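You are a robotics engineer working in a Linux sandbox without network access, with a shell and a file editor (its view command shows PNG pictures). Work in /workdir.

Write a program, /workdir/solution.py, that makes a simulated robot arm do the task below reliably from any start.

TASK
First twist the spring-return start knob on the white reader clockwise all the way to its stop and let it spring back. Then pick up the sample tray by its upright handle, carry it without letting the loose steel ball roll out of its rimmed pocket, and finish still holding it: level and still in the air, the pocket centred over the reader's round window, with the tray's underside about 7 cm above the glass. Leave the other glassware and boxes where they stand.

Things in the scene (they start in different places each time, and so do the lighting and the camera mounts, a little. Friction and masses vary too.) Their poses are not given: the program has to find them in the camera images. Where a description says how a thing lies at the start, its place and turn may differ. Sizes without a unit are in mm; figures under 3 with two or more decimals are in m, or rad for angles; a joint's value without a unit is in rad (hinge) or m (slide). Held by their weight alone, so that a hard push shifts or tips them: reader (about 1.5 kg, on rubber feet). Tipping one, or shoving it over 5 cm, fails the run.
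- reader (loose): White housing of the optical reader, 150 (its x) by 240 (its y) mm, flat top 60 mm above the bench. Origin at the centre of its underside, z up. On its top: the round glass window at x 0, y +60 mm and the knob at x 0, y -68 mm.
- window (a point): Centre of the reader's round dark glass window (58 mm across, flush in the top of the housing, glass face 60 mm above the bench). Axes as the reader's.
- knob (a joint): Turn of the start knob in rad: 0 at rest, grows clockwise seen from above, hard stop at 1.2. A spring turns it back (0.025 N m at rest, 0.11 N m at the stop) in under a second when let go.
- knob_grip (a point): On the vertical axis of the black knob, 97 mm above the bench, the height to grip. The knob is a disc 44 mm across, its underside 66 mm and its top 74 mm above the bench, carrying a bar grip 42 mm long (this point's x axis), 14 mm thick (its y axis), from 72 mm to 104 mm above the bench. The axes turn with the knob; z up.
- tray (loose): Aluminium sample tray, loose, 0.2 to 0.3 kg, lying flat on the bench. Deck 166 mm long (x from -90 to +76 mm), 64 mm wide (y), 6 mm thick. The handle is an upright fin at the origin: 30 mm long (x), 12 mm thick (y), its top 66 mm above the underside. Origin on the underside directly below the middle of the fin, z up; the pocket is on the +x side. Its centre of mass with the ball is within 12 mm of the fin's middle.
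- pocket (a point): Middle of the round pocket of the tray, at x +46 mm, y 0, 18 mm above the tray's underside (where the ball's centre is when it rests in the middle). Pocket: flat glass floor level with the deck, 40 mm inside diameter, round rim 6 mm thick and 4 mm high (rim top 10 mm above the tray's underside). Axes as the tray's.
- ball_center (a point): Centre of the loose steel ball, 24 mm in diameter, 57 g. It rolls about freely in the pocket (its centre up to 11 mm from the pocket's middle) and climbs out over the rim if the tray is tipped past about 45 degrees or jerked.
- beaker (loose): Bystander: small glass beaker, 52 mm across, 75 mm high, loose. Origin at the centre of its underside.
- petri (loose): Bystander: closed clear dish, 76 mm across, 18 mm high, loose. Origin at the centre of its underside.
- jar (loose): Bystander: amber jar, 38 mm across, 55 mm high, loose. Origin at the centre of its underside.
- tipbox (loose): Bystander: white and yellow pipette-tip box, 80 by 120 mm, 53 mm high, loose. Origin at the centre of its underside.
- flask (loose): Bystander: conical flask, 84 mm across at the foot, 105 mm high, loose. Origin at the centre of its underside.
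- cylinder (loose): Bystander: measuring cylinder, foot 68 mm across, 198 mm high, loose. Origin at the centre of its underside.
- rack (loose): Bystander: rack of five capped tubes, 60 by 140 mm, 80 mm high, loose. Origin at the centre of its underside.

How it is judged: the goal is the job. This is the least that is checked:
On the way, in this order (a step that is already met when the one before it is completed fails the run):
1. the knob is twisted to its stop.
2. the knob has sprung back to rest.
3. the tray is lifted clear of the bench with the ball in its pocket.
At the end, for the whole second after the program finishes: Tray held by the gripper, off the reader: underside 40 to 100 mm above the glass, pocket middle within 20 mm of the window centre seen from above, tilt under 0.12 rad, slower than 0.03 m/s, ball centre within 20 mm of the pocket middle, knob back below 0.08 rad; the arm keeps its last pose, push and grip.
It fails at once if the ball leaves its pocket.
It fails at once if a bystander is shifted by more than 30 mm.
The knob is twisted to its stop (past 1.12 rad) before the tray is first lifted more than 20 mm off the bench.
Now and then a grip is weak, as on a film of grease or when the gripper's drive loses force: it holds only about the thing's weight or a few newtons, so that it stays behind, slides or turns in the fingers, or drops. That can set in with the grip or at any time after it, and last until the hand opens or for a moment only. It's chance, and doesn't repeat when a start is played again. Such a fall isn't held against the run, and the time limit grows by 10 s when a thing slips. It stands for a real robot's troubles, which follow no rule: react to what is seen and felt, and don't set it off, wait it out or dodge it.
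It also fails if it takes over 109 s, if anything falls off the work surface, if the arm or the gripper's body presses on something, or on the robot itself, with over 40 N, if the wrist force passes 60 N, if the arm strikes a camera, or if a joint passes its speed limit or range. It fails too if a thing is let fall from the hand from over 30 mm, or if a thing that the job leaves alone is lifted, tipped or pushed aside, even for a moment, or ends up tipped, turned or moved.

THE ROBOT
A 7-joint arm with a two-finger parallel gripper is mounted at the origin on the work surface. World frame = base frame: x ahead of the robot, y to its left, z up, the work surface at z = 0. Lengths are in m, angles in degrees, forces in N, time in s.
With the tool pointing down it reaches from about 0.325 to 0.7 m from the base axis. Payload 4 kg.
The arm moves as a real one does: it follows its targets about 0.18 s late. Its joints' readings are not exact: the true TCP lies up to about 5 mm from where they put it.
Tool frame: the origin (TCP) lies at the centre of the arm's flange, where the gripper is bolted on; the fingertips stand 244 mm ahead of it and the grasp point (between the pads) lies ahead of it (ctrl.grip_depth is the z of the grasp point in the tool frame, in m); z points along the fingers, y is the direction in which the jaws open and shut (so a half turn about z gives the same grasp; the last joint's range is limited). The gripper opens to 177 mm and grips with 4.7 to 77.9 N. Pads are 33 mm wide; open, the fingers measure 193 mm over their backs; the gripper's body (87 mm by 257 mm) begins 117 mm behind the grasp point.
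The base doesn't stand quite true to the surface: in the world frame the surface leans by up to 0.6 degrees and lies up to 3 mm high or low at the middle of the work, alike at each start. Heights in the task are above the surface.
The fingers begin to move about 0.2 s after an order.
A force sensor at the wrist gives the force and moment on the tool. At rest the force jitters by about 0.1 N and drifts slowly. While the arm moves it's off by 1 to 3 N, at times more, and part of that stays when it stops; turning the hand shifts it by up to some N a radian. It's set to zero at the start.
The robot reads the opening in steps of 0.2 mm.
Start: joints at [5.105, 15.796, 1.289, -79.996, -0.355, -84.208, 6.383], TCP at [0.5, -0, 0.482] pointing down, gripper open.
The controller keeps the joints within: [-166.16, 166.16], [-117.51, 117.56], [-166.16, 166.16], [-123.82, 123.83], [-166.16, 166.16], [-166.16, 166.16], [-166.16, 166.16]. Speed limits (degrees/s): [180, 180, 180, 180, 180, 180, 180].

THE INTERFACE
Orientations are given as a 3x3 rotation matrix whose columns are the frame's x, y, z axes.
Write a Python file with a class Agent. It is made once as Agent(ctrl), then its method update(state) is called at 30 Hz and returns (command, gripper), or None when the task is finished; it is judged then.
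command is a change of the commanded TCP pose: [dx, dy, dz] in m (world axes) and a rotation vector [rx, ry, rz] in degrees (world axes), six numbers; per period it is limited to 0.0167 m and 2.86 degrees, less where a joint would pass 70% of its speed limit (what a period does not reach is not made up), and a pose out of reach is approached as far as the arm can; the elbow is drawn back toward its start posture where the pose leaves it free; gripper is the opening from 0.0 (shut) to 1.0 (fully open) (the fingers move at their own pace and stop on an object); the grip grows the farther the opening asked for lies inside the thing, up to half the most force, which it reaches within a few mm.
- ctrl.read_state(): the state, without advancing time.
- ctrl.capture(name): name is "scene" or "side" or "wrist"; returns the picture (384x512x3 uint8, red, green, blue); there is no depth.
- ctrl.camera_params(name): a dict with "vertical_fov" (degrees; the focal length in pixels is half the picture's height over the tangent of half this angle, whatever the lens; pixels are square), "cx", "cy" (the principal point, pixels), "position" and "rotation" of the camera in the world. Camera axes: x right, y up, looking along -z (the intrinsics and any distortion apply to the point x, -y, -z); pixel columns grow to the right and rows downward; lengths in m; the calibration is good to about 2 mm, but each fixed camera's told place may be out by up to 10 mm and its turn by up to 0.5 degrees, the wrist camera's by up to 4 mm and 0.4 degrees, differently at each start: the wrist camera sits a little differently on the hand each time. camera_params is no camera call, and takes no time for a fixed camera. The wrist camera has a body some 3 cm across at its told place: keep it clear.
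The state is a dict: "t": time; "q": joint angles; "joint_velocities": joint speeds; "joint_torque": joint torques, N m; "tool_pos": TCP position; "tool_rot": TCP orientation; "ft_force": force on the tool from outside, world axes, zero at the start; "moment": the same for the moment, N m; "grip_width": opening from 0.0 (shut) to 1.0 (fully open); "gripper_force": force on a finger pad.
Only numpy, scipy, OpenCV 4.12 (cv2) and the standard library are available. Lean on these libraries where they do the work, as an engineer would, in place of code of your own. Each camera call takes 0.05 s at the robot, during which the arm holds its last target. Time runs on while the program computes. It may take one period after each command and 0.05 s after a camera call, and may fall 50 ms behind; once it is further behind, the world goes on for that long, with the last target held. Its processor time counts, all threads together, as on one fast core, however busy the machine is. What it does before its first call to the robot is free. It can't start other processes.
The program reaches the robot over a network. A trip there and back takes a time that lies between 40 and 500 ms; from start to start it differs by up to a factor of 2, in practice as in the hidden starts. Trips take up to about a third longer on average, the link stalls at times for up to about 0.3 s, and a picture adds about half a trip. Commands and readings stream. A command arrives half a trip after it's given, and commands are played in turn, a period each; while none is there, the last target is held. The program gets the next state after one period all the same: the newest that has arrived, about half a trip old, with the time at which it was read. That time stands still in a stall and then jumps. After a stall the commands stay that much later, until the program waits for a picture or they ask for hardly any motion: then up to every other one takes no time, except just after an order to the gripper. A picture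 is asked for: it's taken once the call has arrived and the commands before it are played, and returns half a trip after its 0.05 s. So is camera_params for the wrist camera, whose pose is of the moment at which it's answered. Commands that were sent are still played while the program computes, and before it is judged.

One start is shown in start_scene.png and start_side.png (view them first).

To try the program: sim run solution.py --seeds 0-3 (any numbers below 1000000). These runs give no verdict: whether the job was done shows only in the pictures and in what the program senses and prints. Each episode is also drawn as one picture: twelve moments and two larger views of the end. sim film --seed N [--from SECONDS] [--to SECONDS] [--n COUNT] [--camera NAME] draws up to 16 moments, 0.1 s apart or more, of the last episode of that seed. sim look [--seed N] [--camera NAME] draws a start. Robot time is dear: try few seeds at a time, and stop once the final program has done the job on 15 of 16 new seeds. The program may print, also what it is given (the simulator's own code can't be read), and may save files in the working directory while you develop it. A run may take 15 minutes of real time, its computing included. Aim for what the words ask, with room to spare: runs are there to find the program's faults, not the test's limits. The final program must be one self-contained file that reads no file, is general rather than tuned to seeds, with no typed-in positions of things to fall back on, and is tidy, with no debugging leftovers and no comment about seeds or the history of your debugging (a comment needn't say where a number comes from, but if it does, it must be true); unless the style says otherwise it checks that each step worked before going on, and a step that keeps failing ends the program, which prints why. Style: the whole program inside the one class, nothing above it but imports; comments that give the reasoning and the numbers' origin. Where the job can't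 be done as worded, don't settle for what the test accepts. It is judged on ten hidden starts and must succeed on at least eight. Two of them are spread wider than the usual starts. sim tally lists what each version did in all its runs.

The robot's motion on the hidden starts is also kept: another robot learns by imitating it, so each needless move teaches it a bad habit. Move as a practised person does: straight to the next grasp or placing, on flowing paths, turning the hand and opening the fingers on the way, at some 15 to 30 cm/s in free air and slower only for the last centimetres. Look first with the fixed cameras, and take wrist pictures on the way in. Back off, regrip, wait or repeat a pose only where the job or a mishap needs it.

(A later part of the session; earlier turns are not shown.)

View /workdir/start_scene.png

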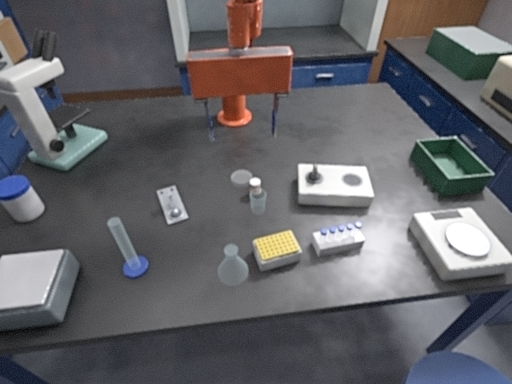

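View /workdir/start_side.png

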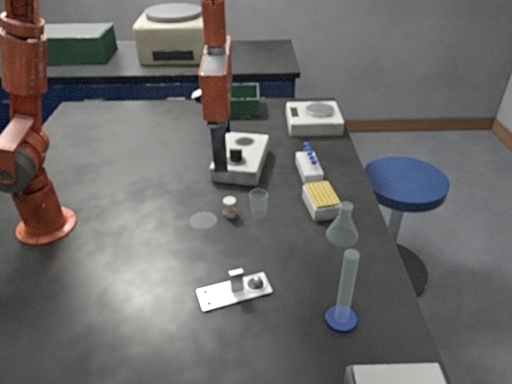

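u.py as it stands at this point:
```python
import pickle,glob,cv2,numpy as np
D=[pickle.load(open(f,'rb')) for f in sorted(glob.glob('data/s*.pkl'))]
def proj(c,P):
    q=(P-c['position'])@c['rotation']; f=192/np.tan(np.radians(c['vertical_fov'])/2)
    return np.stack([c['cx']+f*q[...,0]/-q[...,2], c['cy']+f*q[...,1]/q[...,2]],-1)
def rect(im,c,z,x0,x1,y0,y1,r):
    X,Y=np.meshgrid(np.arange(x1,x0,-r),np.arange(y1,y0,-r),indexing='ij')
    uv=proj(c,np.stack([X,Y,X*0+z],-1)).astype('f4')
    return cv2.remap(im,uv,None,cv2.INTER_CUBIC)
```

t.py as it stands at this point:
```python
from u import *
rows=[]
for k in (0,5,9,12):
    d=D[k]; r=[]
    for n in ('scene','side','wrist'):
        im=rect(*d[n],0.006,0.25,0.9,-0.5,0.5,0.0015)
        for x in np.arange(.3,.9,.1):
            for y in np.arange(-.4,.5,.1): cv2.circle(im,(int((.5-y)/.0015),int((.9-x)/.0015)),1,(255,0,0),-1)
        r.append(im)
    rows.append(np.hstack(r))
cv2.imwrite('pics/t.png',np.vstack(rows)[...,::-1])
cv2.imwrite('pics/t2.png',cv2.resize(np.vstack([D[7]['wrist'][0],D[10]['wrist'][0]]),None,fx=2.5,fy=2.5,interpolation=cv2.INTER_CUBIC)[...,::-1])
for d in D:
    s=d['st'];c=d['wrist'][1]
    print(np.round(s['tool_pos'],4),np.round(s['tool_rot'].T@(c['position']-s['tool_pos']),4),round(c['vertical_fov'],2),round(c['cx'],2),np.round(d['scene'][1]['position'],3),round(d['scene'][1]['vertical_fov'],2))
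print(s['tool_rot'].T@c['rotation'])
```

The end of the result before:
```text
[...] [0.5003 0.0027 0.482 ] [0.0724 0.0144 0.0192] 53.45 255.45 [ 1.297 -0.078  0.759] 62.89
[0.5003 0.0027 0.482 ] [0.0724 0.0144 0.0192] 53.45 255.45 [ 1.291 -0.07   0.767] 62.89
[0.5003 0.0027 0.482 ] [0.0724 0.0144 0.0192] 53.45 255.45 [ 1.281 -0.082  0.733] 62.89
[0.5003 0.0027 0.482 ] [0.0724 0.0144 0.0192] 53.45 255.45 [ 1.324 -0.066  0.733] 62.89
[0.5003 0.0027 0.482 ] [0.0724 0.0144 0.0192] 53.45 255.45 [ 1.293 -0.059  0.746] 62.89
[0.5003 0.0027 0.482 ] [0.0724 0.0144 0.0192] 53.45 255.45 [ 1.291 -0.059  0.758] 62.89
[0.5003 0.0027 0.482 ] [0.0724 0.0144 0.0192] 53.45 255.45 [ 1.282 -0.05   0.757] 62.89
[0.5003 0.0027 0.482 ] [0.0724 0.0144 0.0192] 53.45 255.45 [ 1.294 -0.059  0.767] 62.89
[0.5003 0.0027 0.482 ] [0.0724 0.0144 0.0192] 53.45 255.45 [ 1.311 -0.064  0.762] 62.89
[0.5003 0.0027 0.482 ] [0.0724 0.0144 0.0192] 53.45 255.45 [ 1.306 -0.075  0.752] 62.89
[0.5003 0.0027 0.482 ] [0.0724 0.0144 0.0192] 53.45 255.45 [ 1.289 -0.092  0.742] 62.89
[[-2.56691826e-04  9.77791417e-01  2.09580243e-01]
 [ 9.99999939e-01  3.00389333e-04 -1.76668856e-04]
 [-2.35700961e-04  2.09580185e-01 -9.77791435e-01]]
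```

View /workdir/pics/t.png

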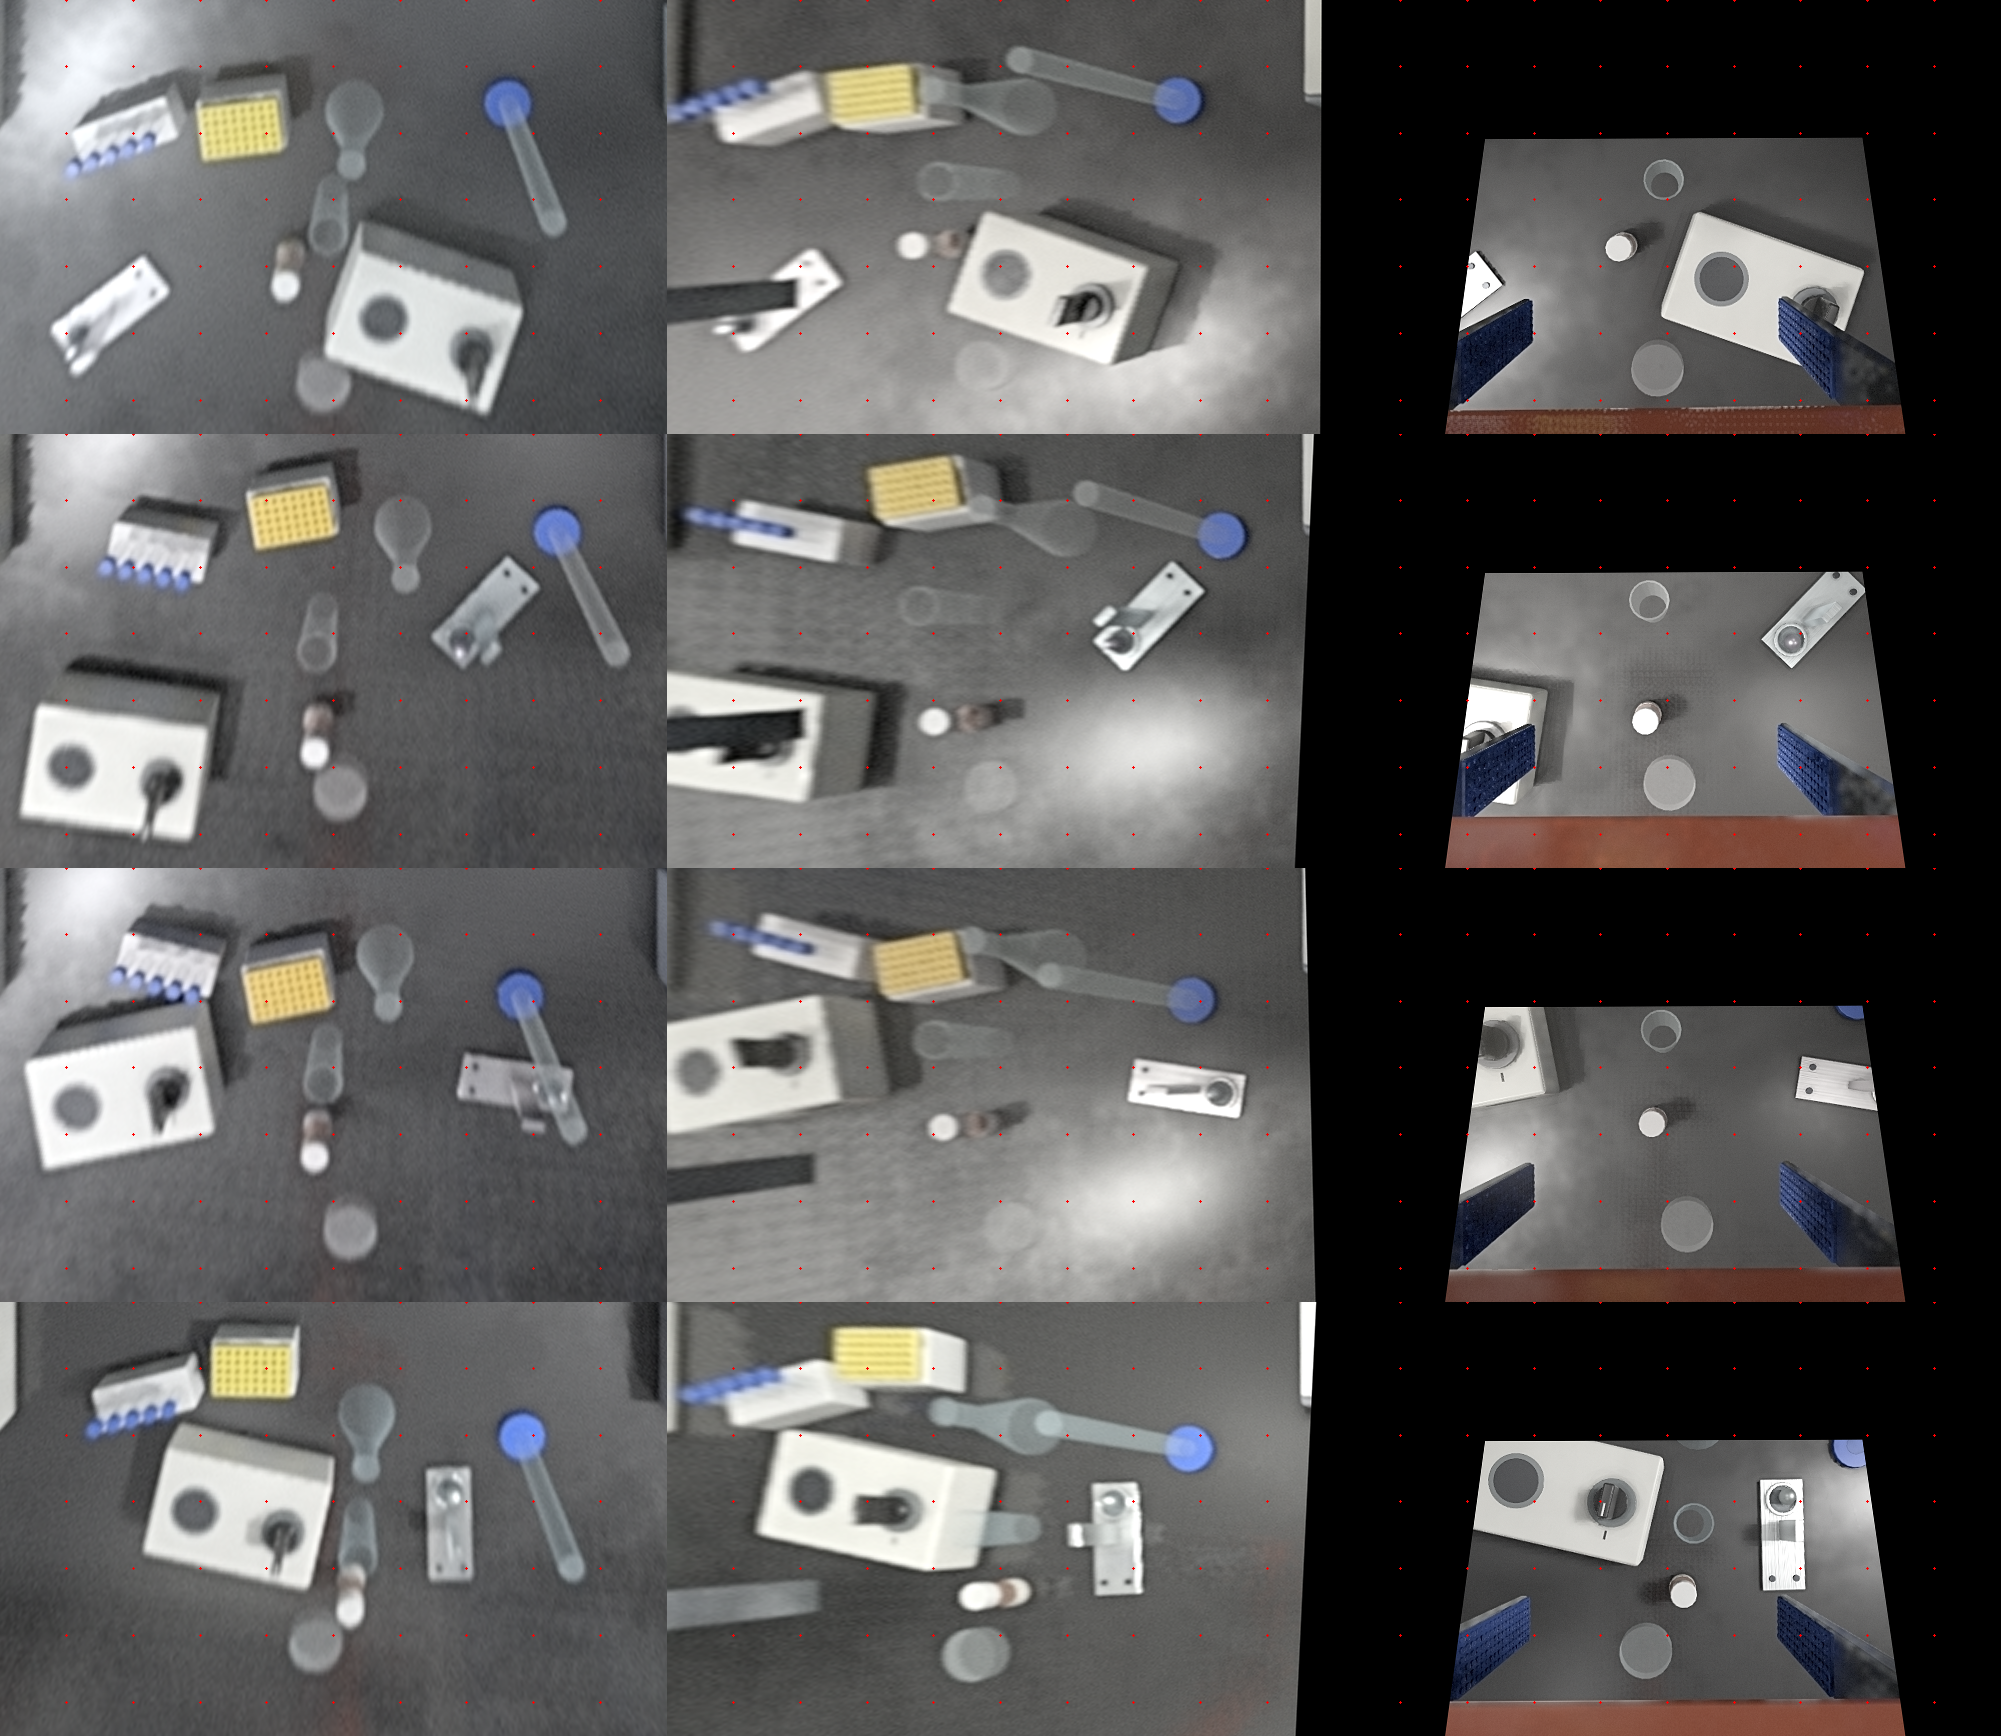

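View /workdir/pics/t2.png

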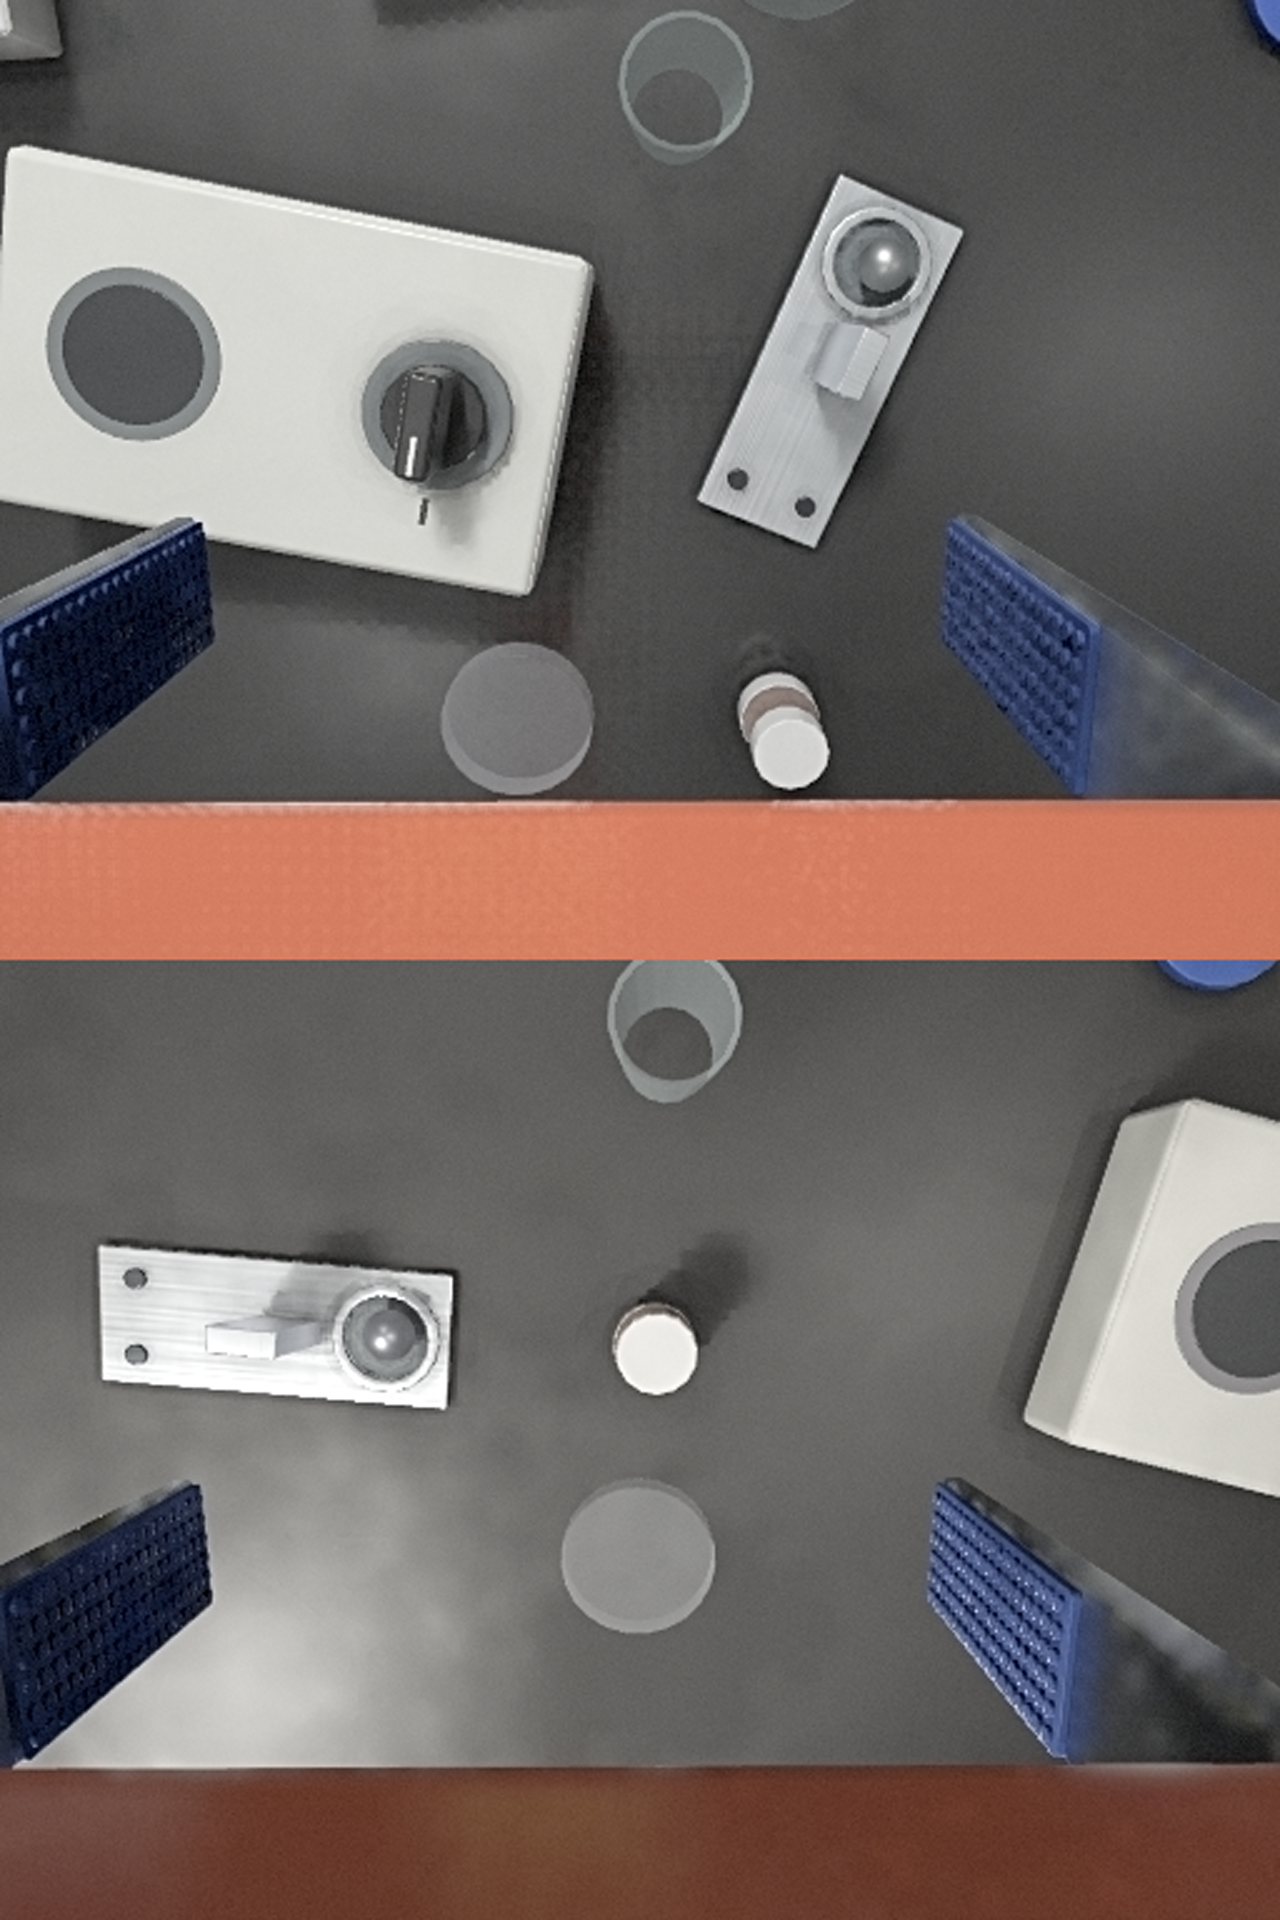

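```bash
cd /workdir; cat > vis.py <<'E'
import cv2
import numpy as np
from scipy.optimize import least_squares
from scipy.spatial.transform import Rotation

class V:
    BEZEL=.035; SKIRT=.030; SKZ=.061; HX=-.074; HY=.018; HR=.005
    def __init__(self):
        self.reader_edges = np.vstack([self._box(-.074, .074, -.119, .119, .059, .008),
                                       self._ring(0, .060, .060, self.BEZEL, 48), self._ring(0, -.068, self.SKZ, self.SKIRT, 48)])
        self.deck_edges = self._box(-.090, .076, -.032, .032, .006, .004)
        self.tray_edges = np.vstack([self.deck_edges, self._ring(.046, 0, .008, .020, 32),
                                     self._ring(self.HX, self.HY, .006, self.HR, 12), self._ring(self.HX, -self.HY, .006, self.HR, 12)])
    @staticmethod
    def _line(a, b, dark, step):
        a, b = np.array(a, float), np.array(b, float)
        n = int(np.linalg.norm(b - a) / step)
        points = np.linspace(a, b, n + 2)[1:-1]
        return np.hstack([points, np.tile((b - a) / np.linalg.norm(b - a), (n, 1)), np.tile(dark, (n, 1))])
    def _box(self, x0, x1, y0, y1, z, step):
        return np.vstack([self._line((x0, y0, z), (x1, y0, z), (0, -1, 0), step), self._line((x0, y1, z), (x1, y1, z), (0, 1, 0), step),
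                          self._line((x0, y0, z), (x0, y1, z), (-1, 0, 0), step), self._line((x1, y0, z), (x1, y1, z), (1, 0, 0), step)])
    @staticmethod
    def _ring(x, y, z, radius, n):
        a = np.arange(n) * 2 * np.pi / n
        out = np.stack([np.cos(a), np.sin(a), 0 * a], 1)
        return np.hstack([(x, y, z) + radius * out, np.cross((0, 0, 1), out), -out])
    @staticmethod
    def _rot(pose):
        return Rotation.from_euler("xyz", pose[3:]).as_matrix()
    def _place(self, pose, points):
        return pose[:3] + np.asarray(points) @ self._rot(pose).T
    @staticmethod
    def _view(picture, params):
        rgb = picture.astype(np.float32)
        return {"grey": cv2.GaussianBlur(rgb.mean(2), (0, 0), 0.7),
                "blue": (rgb[..., 2] - rgb[..., 0]) / (rgb[..., 2] + rgb[..., 0] + 20),
                "clear": np.ones(picture.shape[:2], np.float32),
                "pos": np.array(params["position"]), "rot": np.array(params["rotation"]),
                "focal": picture.shape[0] / 2 / np.tan(np.radians(params["vertical_fov"]) / 2),
                "centre": np.array([params["cx"], params["cy"]])}
    @staticmethod
    def _project(view, points):
        p = (points - view["pos"]) @ view["rot"]
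        return view["centre"] + view["focal"] * p[..., :2] * (-1, 1) / p[..., 2:]
    @staticmethod
    def _sample(image, pixels, border=cv2.BORDER_REPLICATE):
        return cv2.remap(image, np.float32(pixels), None, cv2.INTER_LINEAR, borderMode=border)

    def _fit(self, view, edges, start, spread, reaches, channel="grey", floor=3.0, signed=True):
        pose = start.copy()
        for reach in reaches:
            pixel, ahead, dark = (self._project(view, self._place(pose, edges[:, :3] + shift))
                                  for shift in (0, 1e-3 * edges[:, 3:6], 1e-3 * edges[:, 6:]))
            normal = (ahead - pixel)[:, ::-1] * (1, -1)
            normal *= (np.sign(np.sum(normal * (dark - pixel), 1)) / np.linalg.norm(normal, axis=1))[:, None]
            steps = np.arange(-reach - 1, reach + 1.01, 0.25)
            probes = pixel[:, None] + steps[:, None] * normal[:, None]
            profile = self._sample(view[channel], probes)
            fall = (profile[:, :-8] - profile[:, 8:]) / 2
            if not signed: fall = np.abs(fall)
            steps = steps[4:-4]
            best = np.argmax(fall * np.exp(-0.5 * (steps / reach) ** 2), 1)
            seen = self._sample(view["clear"], probes, cv2.BORDER_CONSTANT).min(1) > 0.99
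            found = seen & (fall[np.arange(len(best)), best] > floor)
            if found.sum() < 12: return start, 0.0
            target = (pixel + steps[best, None] * normal)[found]
            def misfit(change):
                moved = self._project(view, self._place(start + change * spread, edges[found, :3]))
                return np.sum((moved - target) * normal[found], 1)
            result = least_squares(lambda c: np.r_[misfit(c), c], (pose - start) / spread, loss="soft_l1", f_scale=reach / 5, max_nfev=6)
            pose = start + result.x * spread
        self.dbg=(target,misfit(result.x),found)
        return pose, np.sum(np.abs(misfit(result.x)) < 0.8) / seen.sum()

    CELL=.004
    def _grid(self):
        return np.stack(np.meshgrid(np.arange(.15,.90,self.CELL),np.arange(-.56,.56,self.CELL),indexing='ij'),-1)
    def _from_above(self, view, channel, z, border=cv2.BORDER_REPLICATE):
        g=self._grid()
        return self._sample(view[channel], self._project(view, np.dstack([g, np.full(g.shape[:2], z)])), border)
    def _search(self, views, edges, z, turns, allowed):
        half=int(np.abs(np.hypot(edges[:,0],edges[:,1])).max()/self.CELL)+2
        fields=[]
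        for view in views:
            top=np.log(self._from_above(view,'grey',z)+20)
            g=-np.dstack(np.gradient(cv2.GaussianBlur(top,(0,0),0.8)))
            g/=np.linalg.norm(g,axis=2,keepdims=True)+.04
            g*=cv2.erode(self._from_above(view,'clear',z,cv2.BORDER_CONSTANT),np.ones((3,3)))[...,None]
            fields.append(np.float32(g))
        scores=[]
        for yaw in turns:
            r=self._rot([0,0,0,0,0,yaw])[:2,:2]
            cell=np.rint(edges[:,:2]@r.T/self.CELL).astype(int)+half
            k=np.zeros((2*half+1,2*half+1,2),np.float32)
            np.add.at(k,tuple(cell.T),edges[:,6:8]@r.T/len(edges))
            s=[cv2.dilate(cv2.filter2D(f[...,0],-1,k[...,0])+cv2.filter2D(f[...,1],-1,k[...,1]),np.ones((3,3))) for f in fields]
            scores.append(np.mean(s,0))
        return np.array(scores)*allowed
E
cat > t.py <<'E'
from u import *; from vis import V; import time
cv2.setNumThreads(1)
v=V(); G=v._grid(); rad=np.linalg.norm(G,axis=2); al=(rad>.28)&(rad<.78)
out=[];R=[]
for k,d in enumerate(D):
    vs=[v._view(*d[n]) for n in ('scene','side')]
    t=time.time(); turns=np.radians(np.arange(-90,90,7.5))
    S=v._search(vs,v.reader_edges,.06,turns,al); i=np.unravel_index(S.argmax(),S.shape)
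    rp=np.r_[G[i[1:]],0,0,0,turns[i[0]]]; s1=S.max()
    sec=(S.max(0)*(np.linalg.norm(G-rp[:2],axis=2)>.06)).max()
    loc=(G-rp[:2])@v._rot(rp)[:2,:2]; free=(abs(loc[...,0])>.095)|(abs(loc[...,1])>.14)
    e=v.deck_edges.copy(); e[:,0]+=.007
    S=v._search(vs,e,.004,turns,al&free); i=np.unravel_index(S.argmax(),S.shape)
    tp=np.r_[G[i[1:]],0,0,0,turns[i[0]]]
    M=S.max(0)*(np.linalg.norm(G-tp[:2],axis=2)>.06); j=np.unravel_index(M.argmax(),M.shape)
    print(k,np.round(rp[[0,1,5]],3),'%.2f %.2f'%(s1,sec),np.round(tp[[0,1,5]],3),'%.2f %.2f'%(S.max(),M.max()),G[j].round(2),'%.2f s'%(time.time()-t))
    R.append((rp,tp))
pickle.dump(R,open('data/R.pk','wb'))
E
python3 t.py
```

```text
0 [ 0.47  -0.136 -0.393] 0.69 0.33 [ 0.442  0.332 -0.916] 0.52 0.37 [0.51 0.02] 1.00 s
1 [0.586 0.12  0.262] 0.68 0.34 [ 0.446 -0.116  1.178] 0.72 0.36 [ 0.42 -0.17] 0.86 s
2 [ 0.506 -0.12  -0.262] 0.75 0.32 [0.442 0.128 0.654] 0.61 0.39 [ 0.4  -0.01] 0.59 s
3 [ 0.53  -0.252 -0.262] 0.71 0.32 [ 0.582  0.088 -1.047] 0.66 0.43 [0.72 0.28] 0.65 s
4 [0.542 0.148 0.   ] 0.67 0.33 [ 0.47  -0.228  0.524] 0.79 0.58 [0.71 0.26] 0.68 s
5 [ 0.454  0.304 -0.131] 0.61 0.32 [ 0.63  -0.224 -0.785] 0.77 0.44 [ 0.71 -0.3 ] 0.59 s
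6 [ 0.418 -0.172 -0.131] 0.73 0.32 [ 0.506  0.296 -0.393] 0.66 0.36 [0.56 0.27] 0.62 s
7 [ 0.526  0.14  -0.262] 0.66 0.35 [ 0.526 -0.1   -0.393] 0.78 0.55 [0.69 0.33] 0.65 s
8 [ 0.526 -0.176  0.262] 0.63 0.29 [ 0.554  0.14  -0.524] 0.73 0.63 [0.72 0.25] 0.69 s
9 [0.606 0.288 0.262] 0.70 0.34 [ 0.57  -0.276  1.44 ] 0.78 0.40 [0.75 0.19] 0.88 s
10 [ 0.538 -0.328 -0.262] 0.73 0.33 [0.534 0.172 1.44 ] 0.63 0.39 [0.53 0.11] 0.76 s
11 [ 0.39  -0.328 -0.262] 0.67 0.31 [0.602 0.244 0.785] 0.61 0.39 [0.73 0.26] 0.67 s
12 [ 0.61   0.132 -0.262] 0.62 0.30 [ 0.554 -0.176  0.   ] 0.76 0.41 [ 0.49 -0.18] 0.97 s
13 [ 0.454  0.196 -0.131] 0.70 0.33 [ 0.65  -0.08  -1.047] 0.68 0.41 [ 0.68 -0.13] 0.77 s
14 [0.622 0.196 0.262] 0.67 0.37 [ 0.59  -0.176  0.262] 0.76 0.40 [ 0.65 -0.16] 0.61 s
15 [ 0.638 -0.18  -0.262] 0.72 0.37 [ 0.51   0.292 -1.44 ] 0.65 0.41 [0.74 0.25] 0.60 s
```

```bash
cd /workdir; cat > t.py <<'E'
from u import *; from vis import V; import time
v=V(); R=pickle.load(open('data/R.pk','rb'))
sp=np.array([.02,.02,.005,1e-4,1e-4,.2])
ims=[]
for k in (1,4,7,12):
    w=v._view(*D[k]['wrist']); 
    p,q=v._fit(w,v.reader_edges,R[k][0],sp,(14,8,4,2)); print(k,p.round(4),q)
    X,Y=np.meshgrid(np.arange(-.09,.09,.0004),np.arange(.13,-.13,-.0004))
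    P=v._place(p,np.stack([X,Y,X*0+.06],-1)); im=cv2.remap(D[k]['wrist'][0],v._project(w,P).astype('f4'),None,cv2.INTER_CUBIC)
    for e in v.reader_edges: cv2.circle(im,(int((e[0]+.09)/.0004),int((.13-e[1])/.0004)),1,(255,0,0),-1)
    ims.append(im)
ims2=[]
for k,fl in ((7,0),(8,0),(10,1),(12,0)):
    w=v._view(*D[k]['wrist']); s=R[k][1].copy(); s[5]+=np.pi*fl; s[:3]=v._place(s,[.007,0,0])
    p,q=v._fit(w,v.deck_edges,s,sp,(14,8,4,2)); print(k,p.round(4),q)
    X,Y=np.meshgrid(np.arange(-.1,.1,.2/450)[:450],np.arange(.05,-.05,-.2/450))
    P=v._place(p,np.stack([X,Y,X*0+.006],-1)); im=cv2.remap(D[k]['wrist'][0],v._project(w,P).astype('f4'),None,cv2.INTER_CUBIC)
    for e in v.tray_edges: cv2.circle(im,(int((e[0]+.1)/.2*450),int((.05-e[1])/.2*450)),1,(255,0,0),-1)
    ims2.append(im)
cv2.imwrite('pics/t.png',np.vstack([np.hstack(ims),np.hstack(ims2)])[...,::-1])
o=[]
for k in (0,5,9,11):
    w=v._view(*D[k]['wrist']); o.append(np.clip(w['blue'][180:340]*400+60,0,255).astype('u1'))
cv2.imwrite('pics/t2.png',cv2.resize(np.vstack(o),None,fx=2.5,fy=2.5,interpolation=cv2.INTER_CUBIC))
E
python3 t.py
```

View /workdir/pics/t.png

View /workdir/pics/t2.png

```text
1 [0.5748 0.1334 0.0058 0.     0.     0.3126] 0.672316384180791
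4 [ 0.5348  0.1525  0.0061  0.     -0.      0.0577] 0.5680473372781065
7 [ 0.5299  0.1385  0.0094  0.     -0.     -0.1878] 0.6023391812865497
12 [ 0.6106  0.1338  0.0131  0.     -0.     -0.2301] 0.5066666666666667
7 [ 0.5373 -0.1021 -0.0007  0.      0.     -0.388 ] 1.0
8 [ 0.55    0.1469  0.003   0.      0.     -0.5361] 1.0
10 [ 5.2950e-01  1.5670e-01  1.4000e-03 -0.0000e+00  0.0000e+00  4.6323e+00] 1.0
12 [ 0.5586 -0.1727 -0.0017  0.      0.      0.0255] 1.0
```

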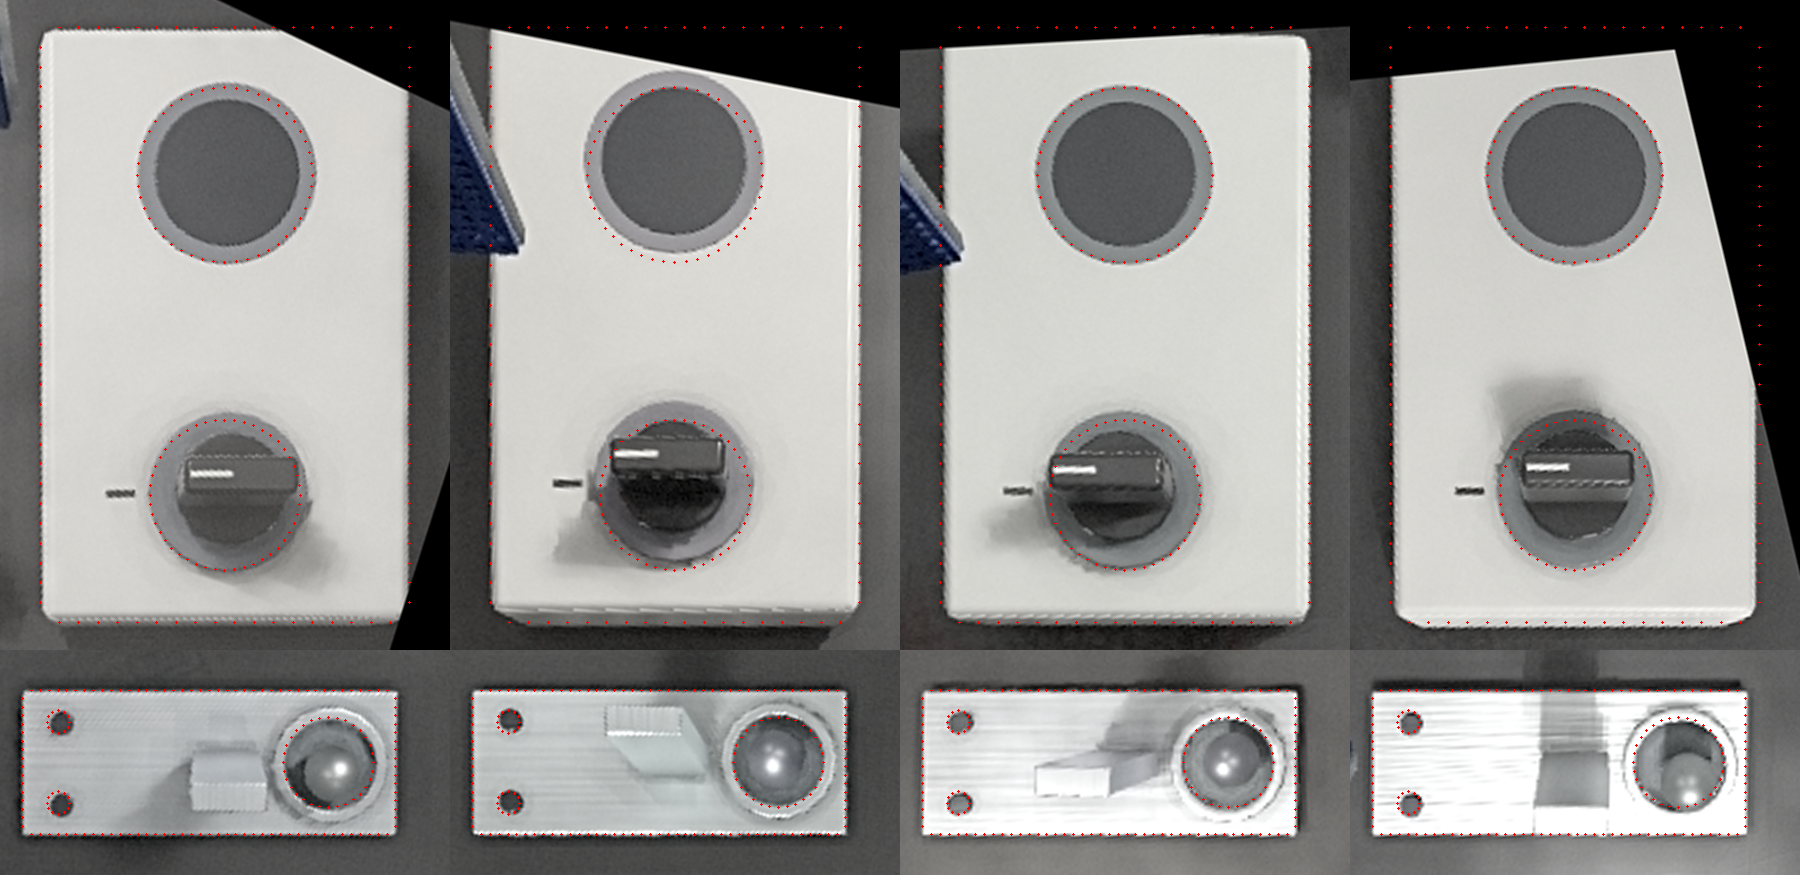

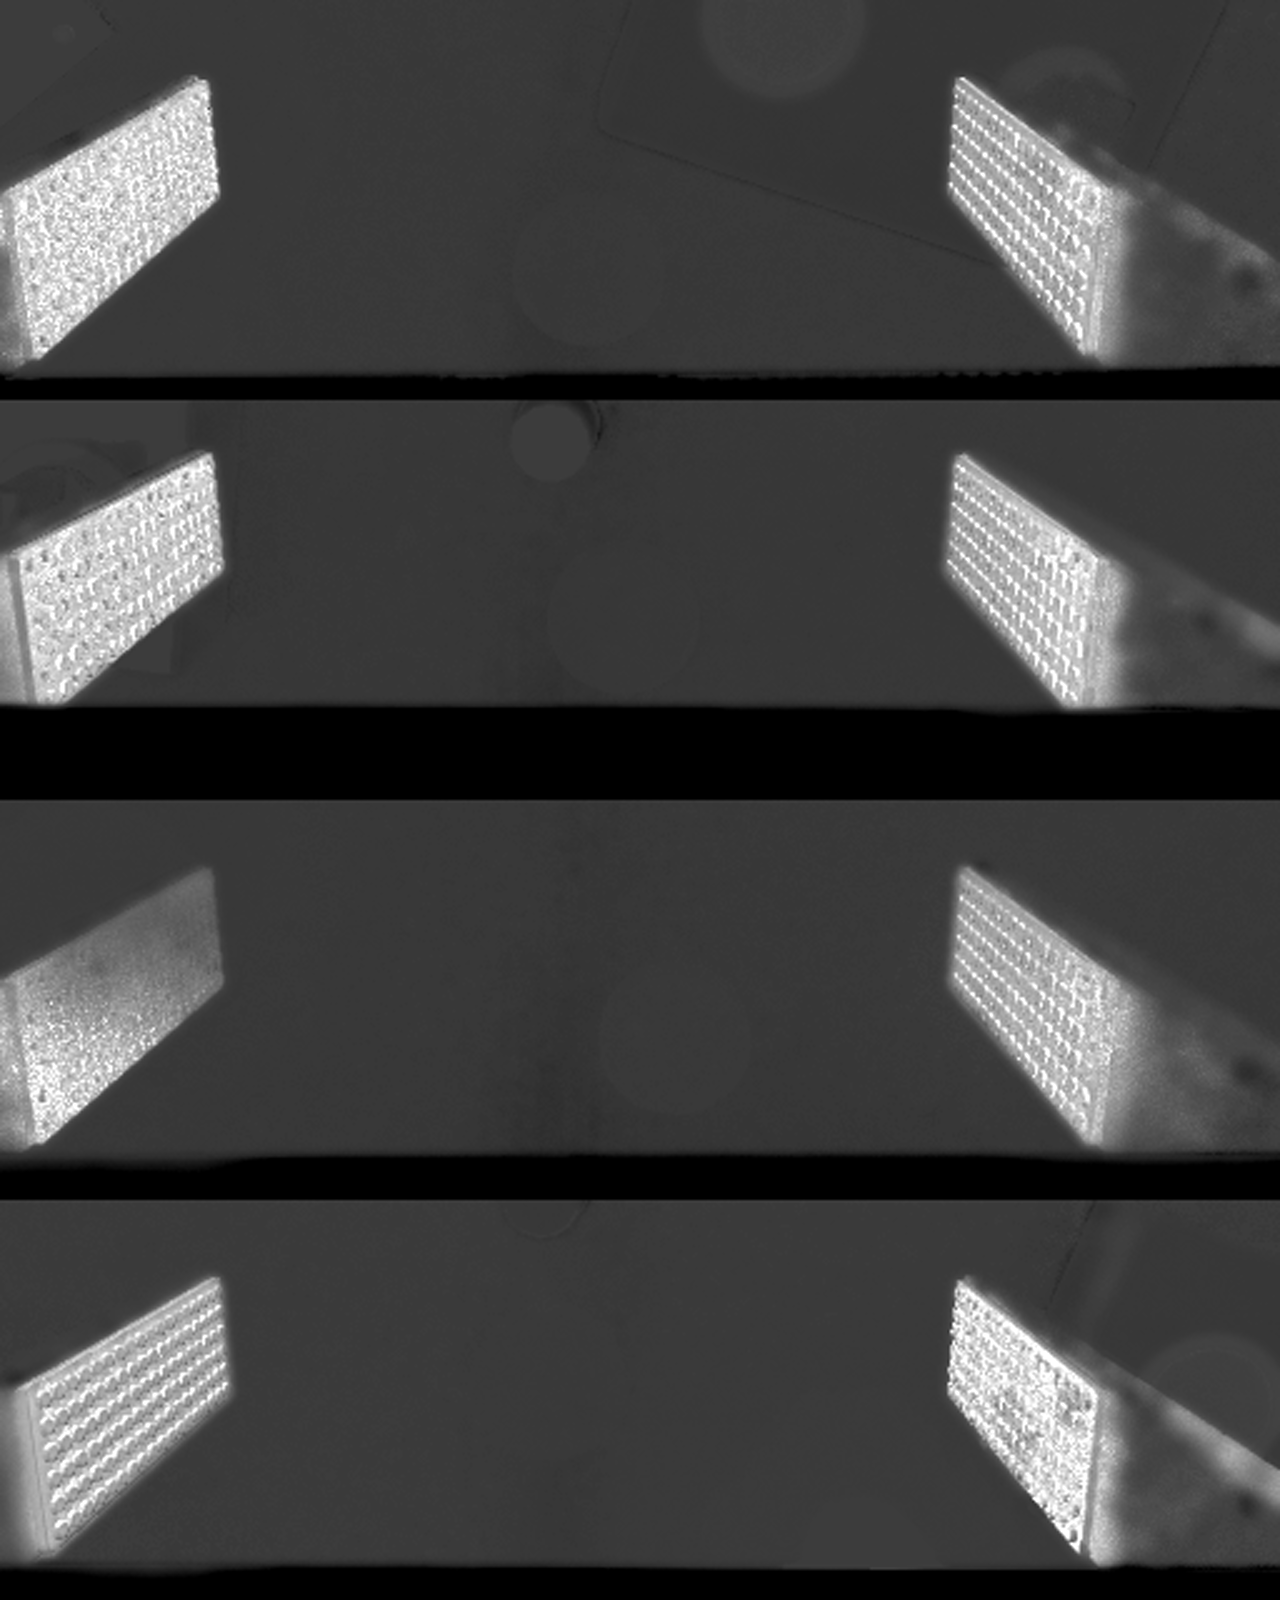

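```bash
cd /workdir; cat > t.py <<'E'
from u import *; from vis import V; import time
v=V(); R=pickle.load(open('data/R.pk','rb'))
def pads(w,half=.0165,tip=.244):
    E=[]
    for s in (-1,1):
        y=s*w/2
        E+= [v._line((-half+.002,y,tip),(half-.002,y,tip),(0,0,1),.001), v._line((-half,y,tip-.04),(-half,y,tip-.002),(-1,0,0),.002), v._line((half,y+s*.002,tip-.04),(half,y+s*.002,tip-.002),(1,0,0),.002)]
    return np.vstack(E)
P=[];o=[]
for k,d in enumerate(D):
    w=v._view(*d['wrist']); s=d['st']
    w['pos']=s['tool_rot'].T@(w['pos']-s['tool_pos']); w['rot']=s['tool_rot'].T@w['rot']
    w['blue']=cv2.GaussianBlur(np.clip(w['blue'],0,.2)*500,(0,0),.7)
    p,q=v._fit(w,pads(.177),np.zeros(6),np.array([.004,.004,.004,1e-5,1e-5,.01]),(12,5,2),'blue')
    t,m,f=v.dbg; full=np.full(len(f),np.nan); full[f]=m
    print(k,(p*1000).round(1),round(q,2),[round(np.nanmean(x),2) for x in np.split(full,np.cumsum([29,19,19,29,19]))]); P.append(p)
print(np.mean(P,0)*1000,np.std(P,0)*1000)
sp=np.array([.02,.02,.005,1e-4,1e-4,.2])
for k in (1,2,4,7,8,12):
    w=v._view(*D[k]['wrist']); 
    E=np.vstack([v._ring(0,.06,.06,.036,48),v._ring(0,.06,.06,.029,48),v._ring(0,-.068,.06,.032,48)])
    p,q=v._fit(w,v.reader_edges,R[k][0],sp,(14,8))
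    p,q=v._fit(w,np.delete(E,np.s_[48:96],0),p,sp,(8,4))
    p,q=v._fit(w,E,p,sp,(2,2)); t,m,f=v.dbg; full=np.full(len(f),np.nan); full[f]=m
    print(k,p.round(4),q,[round(np.nanmedian(x),2) for x in np.split(full,3)], 'z corr',round(p[2]+P[k][2],4))
E
python3 t.py
```

```text
0 [-0.8  0.7 -5.7  0.   0.   0.7] 0.64 [np.float64(-0.0), np.float64(1.3), np.float64(0.94), np.float64(0.01), np.float64(2.21), np.float64(0.56)]
1 [-0.9 -2.8 -5.4  0.  -0.  -0.7] 0.72 [np.float64(0.01), np.float64(2.34), np.float64(0.56), np.float64(-0.01), np.float64(1.3), np.float64(0.44)]
2 [-2.   0.8 -4.   0.  -0.   0.4] 0.68 [np.float64(0.01), np.float64(2.29), np.float64(0.61), np.float64(0.01), np.float64(1.3), np.float64(0.47)]
3 [ 1.7  0.2 -1.3  0.   0.  -1.4] 0.63 [np.float64(-0.0), np.float64(1.45), np.float64(0.53), np.float64(0.0), np.float64(2.08), np.float64(0.63)]
4 [ 1.  -0.6 -4.9  0.  -0.  -8.5] 0.81 [np.float64(0.02), np.float64(2.32), np.float64(0.7), np.float64(-0.01), np.float64(0.59), np.float64(0.35)]
5 [ 4.4  1.  -2.6 -0.   0.   5.3] 0.66 [np.float64(0.01), np.float64(1.44), np.float64(1.13), np.float64(0.0), np.float64(0.94), np.float64(0.52)]
6 [ 1.4  1.2 -7.1  0.   0.  -5.5] 0.64 [np.float64(0.01), np.float64(1.58), np.float64(0.67), np.float64(0.01), np.float64(1.19), np.float64(0.52)]
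7 [  0.5  -1.   -4.6   0.   -0.  -10.4] 0.66 [np.float64(0.08), np.float64(2.33), np.float64(0.69), np.float64(-0.01), np.float64(0.8), np.float64(0.53)]
8 [-0.1 -0.6 -4.6 -0.  -0.   9.4] 0.82 [np.float64(0.0), np.float64(0.7), np.float64(0.41), np.float64(0.03), np.float64(2.23), np.float64(0.62)]
9 [ 1.2  1.5 -5.3  0.   0.  -1.8] 0.74 [np.float64(0.01), np.float64(2.25), np.float64(0.59), np.float64(-0.0), np.float64(0.96), np.float64(0.41)]
10 [-1.  -3.  -2.5  0.  -0.  -4.9] 0.74 [np.float64(0.01), np.float64(2.19), np.float64(0.66), np.float64(-0.01), np.float64(0.76), np.float64(0.42)]
11 [-1.7  1.9 -2.4 -0.   0.  -1.1] 0.67 [np.float64(0.01), np.float64(1.06), np.float64(0.53), np.float64(-0.01), np.float64(1.04), np.float64(0.78)]
12 [ 2.  -0.4 -5.8  0.   0.   3.8] 0.71 [np.float64(0.0), np.float64(1.36), np.float64(0.54), np.float64(-0.01), np.float64(2.08), np.float64(0.53)]
13 [ 1.   2.1 -6.3 -0.   0.  -0.8] 0.63 [np.float64(0.01), np.float64(2.35), np.float64(0.58), np.float64(-0.0), np.float64(1.63), np.float64(0.59)]
14 [-0.9  0.9 -4.4 -0.  -0.   5.5] 0.7 [np.float64(0.01), np.float64(1.07), np.float64(0.47), np.float64(0.01), np.float64(2.27), np.float64(0.65)]
15 [ 0.7 -3.6 -6.4  0.  -0.   9.6] 0.81 [np.float64(0.01), np.float64(0.6), np.float64(0.41), np.float64(0.01), np.float64(2.37), np.float64(0.66)]
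[ 4.08091073e-01 -1.03218098e-01 -4.58798785e+00  1.64938970e-06
  3.47992588e-07 -2.45290156e-02] [1.59255380e+00 1.69776642e+00 1.59233906e+00 2.83194557e-06
 1.71056640e-06 5.56008284e+00]
1 [0.5754 0.1343 0.0062 0.     0.     0.3173] 0.9791666666666666 [np.float64(0.01), np.float64(0.13), np.float64(0.05)] z corr 0.0008
2 [ 0.4948 -0.1232  0.0034  0.      0.     -0.2903] 0.9166666666666666 [np.float64(-0.24), np.float64(-0.01), np.float64(0.25)] z corr -0.0006
4 [ 0.534   0.1567  0.0076  0.     -0.      0.0555] 0.9375 [np.float64(0.04), np.float64(0.05), np.float64(0.11)] z corr 0.0028
7 [ 0.529   0.141   0.0057  0.     -0.     -0.1916] 0.9930555555555556 [np.float64(-0.01), np.float64(0.01), np.float64(0.22)] z corr 0.0012
8 [ 0.5145 -0.1666  0.0034 -0.      0.      0.2024] 0.8541666666666666 [np.float64(-0.01), np.float64(0.03), np.float64(0.43)] z corr -0.0012
12 [ 0.6111  0.1371  0.0075  0.     -0.     -0.2266] 0.9930555555555556 [np.float64(-0.0), np.float64(0.25), np.float64(0.02)] z corr 0.0016
```

```bash
cd /workdir; cat > t.py <<'E'
from u import *; from vis import V; import time
v=V()
def pads(w,half=.0165,tip=.244,top=.002):
    E=[]
    for s in (-1,1):
        y=s*w/2
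        E+= [v._line((-.012,y,tip),(.012,y,tip),(0,0,1),.001), v._line((-half,y,tip-.04),(-half,y,tip-.003),(-1,0,0),.002), v._line((half,y+s*top,tip-.04),(half,y+s*top,tip-.003),(1,0,0),.002)]
    return E
for a in ((.1806,.0165,.244,.002),(.179,.016,.242,.002),(.179,.0165,.242,.001),(.180,.016,.243,.001),(.177,.016,.2395,.002)):
  P=[];M=[];Q=[]
  for k,d in enumerate(D):
    w=v._view(*d['wrist']); s=d['st']
    w['pos']=s['tool_rot'].T@(w['pos']-s['tool_pos']); w['rot']=s['tool_rot'].T@w['rot']
    w['blue']=cv2.GaussianBlur(np.clip(w['blue'],0,.2)*500,(0,0),.7)
    E=pads(*a)
    p,q=v._fit(w,np.vstack(E),np.zeros(6),np.array([.004,.004,.004,1e-5,1e-5,.005]),(12,6,3),'blue')
    t,m,f=v.dbg; full=np.full(len(f),np.nan); full[f]=m
    M.append([np.nanmean(x) for x in np.split(full,np.cumsum([len(e) for e in E])[:-1])]); P.append(p);Q.append(q)
  print(a,(np.mean(P,0)*1000).round(2),(np.std(P,0)*1000).round(2),np.mean(M,0).round(2),np.std(M,0).round(2),min(Q))
E
python3 t.py
```

```text
(0.1806, 0.0165, 0.244, 0.002) [-0.75 -0.39 -0.12  0.   -0.   -0.07] [1.6  1.73 1.61 0.   0.   4.36] [ 0.01  1.47  0.81 -0.01  1.41  0.69] [0.02 0.62 0.31 0.01 0.62 0.2 ] 0.49166666666666664
(0.179, 0.016, 0.242, 0.002) [ 0.09 -0.26 -0.11  0.   -0.   -0.29] [1.57 1.71 1.61 0.   0.   3.67] [ 0.01  0.89  0.61 -0.01  0.96  0.57] [0.02 0.49 0.34 0.01 0.49 0.28] 0.6416666666666667
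(0.179, 0.0165, 0.242, 0.001) [ 0.31 -0.27 -0.1   0.   -0.   -0.82] [1.57 1.71 1.6  0.   0.   3.9 ] [ 0.01  1.25  0.78 -0.01  1.12  0.62] [0.02 0.55 0.31 0.01 0.53 0.24] 0.5333333333333333
(0.18, 0.016, 0.243, 0.001) [ 0.15 -0.35  0.14  0.   -0.   -1.39] [1.53 1.72 1.61 0.   0.   3.42] [ 0.01  0.4   0.3  -0.01  0.39  0.28] [0.02 0.38 0.38 0.02 0.37 0.35] 0.7916666666666666
(0.177, 0.016, 0.2395, 0.002) [ 0.79 -0.1  -0.09  0.    0.   -0.15] [1.57 1.69 1.59 0.   0.   4.04] [ 0.01  1.19  0.73 -0.01  1.21  0.65] [0.02 0.56 0.33 0.01 0.55 0.24] 0.55
```

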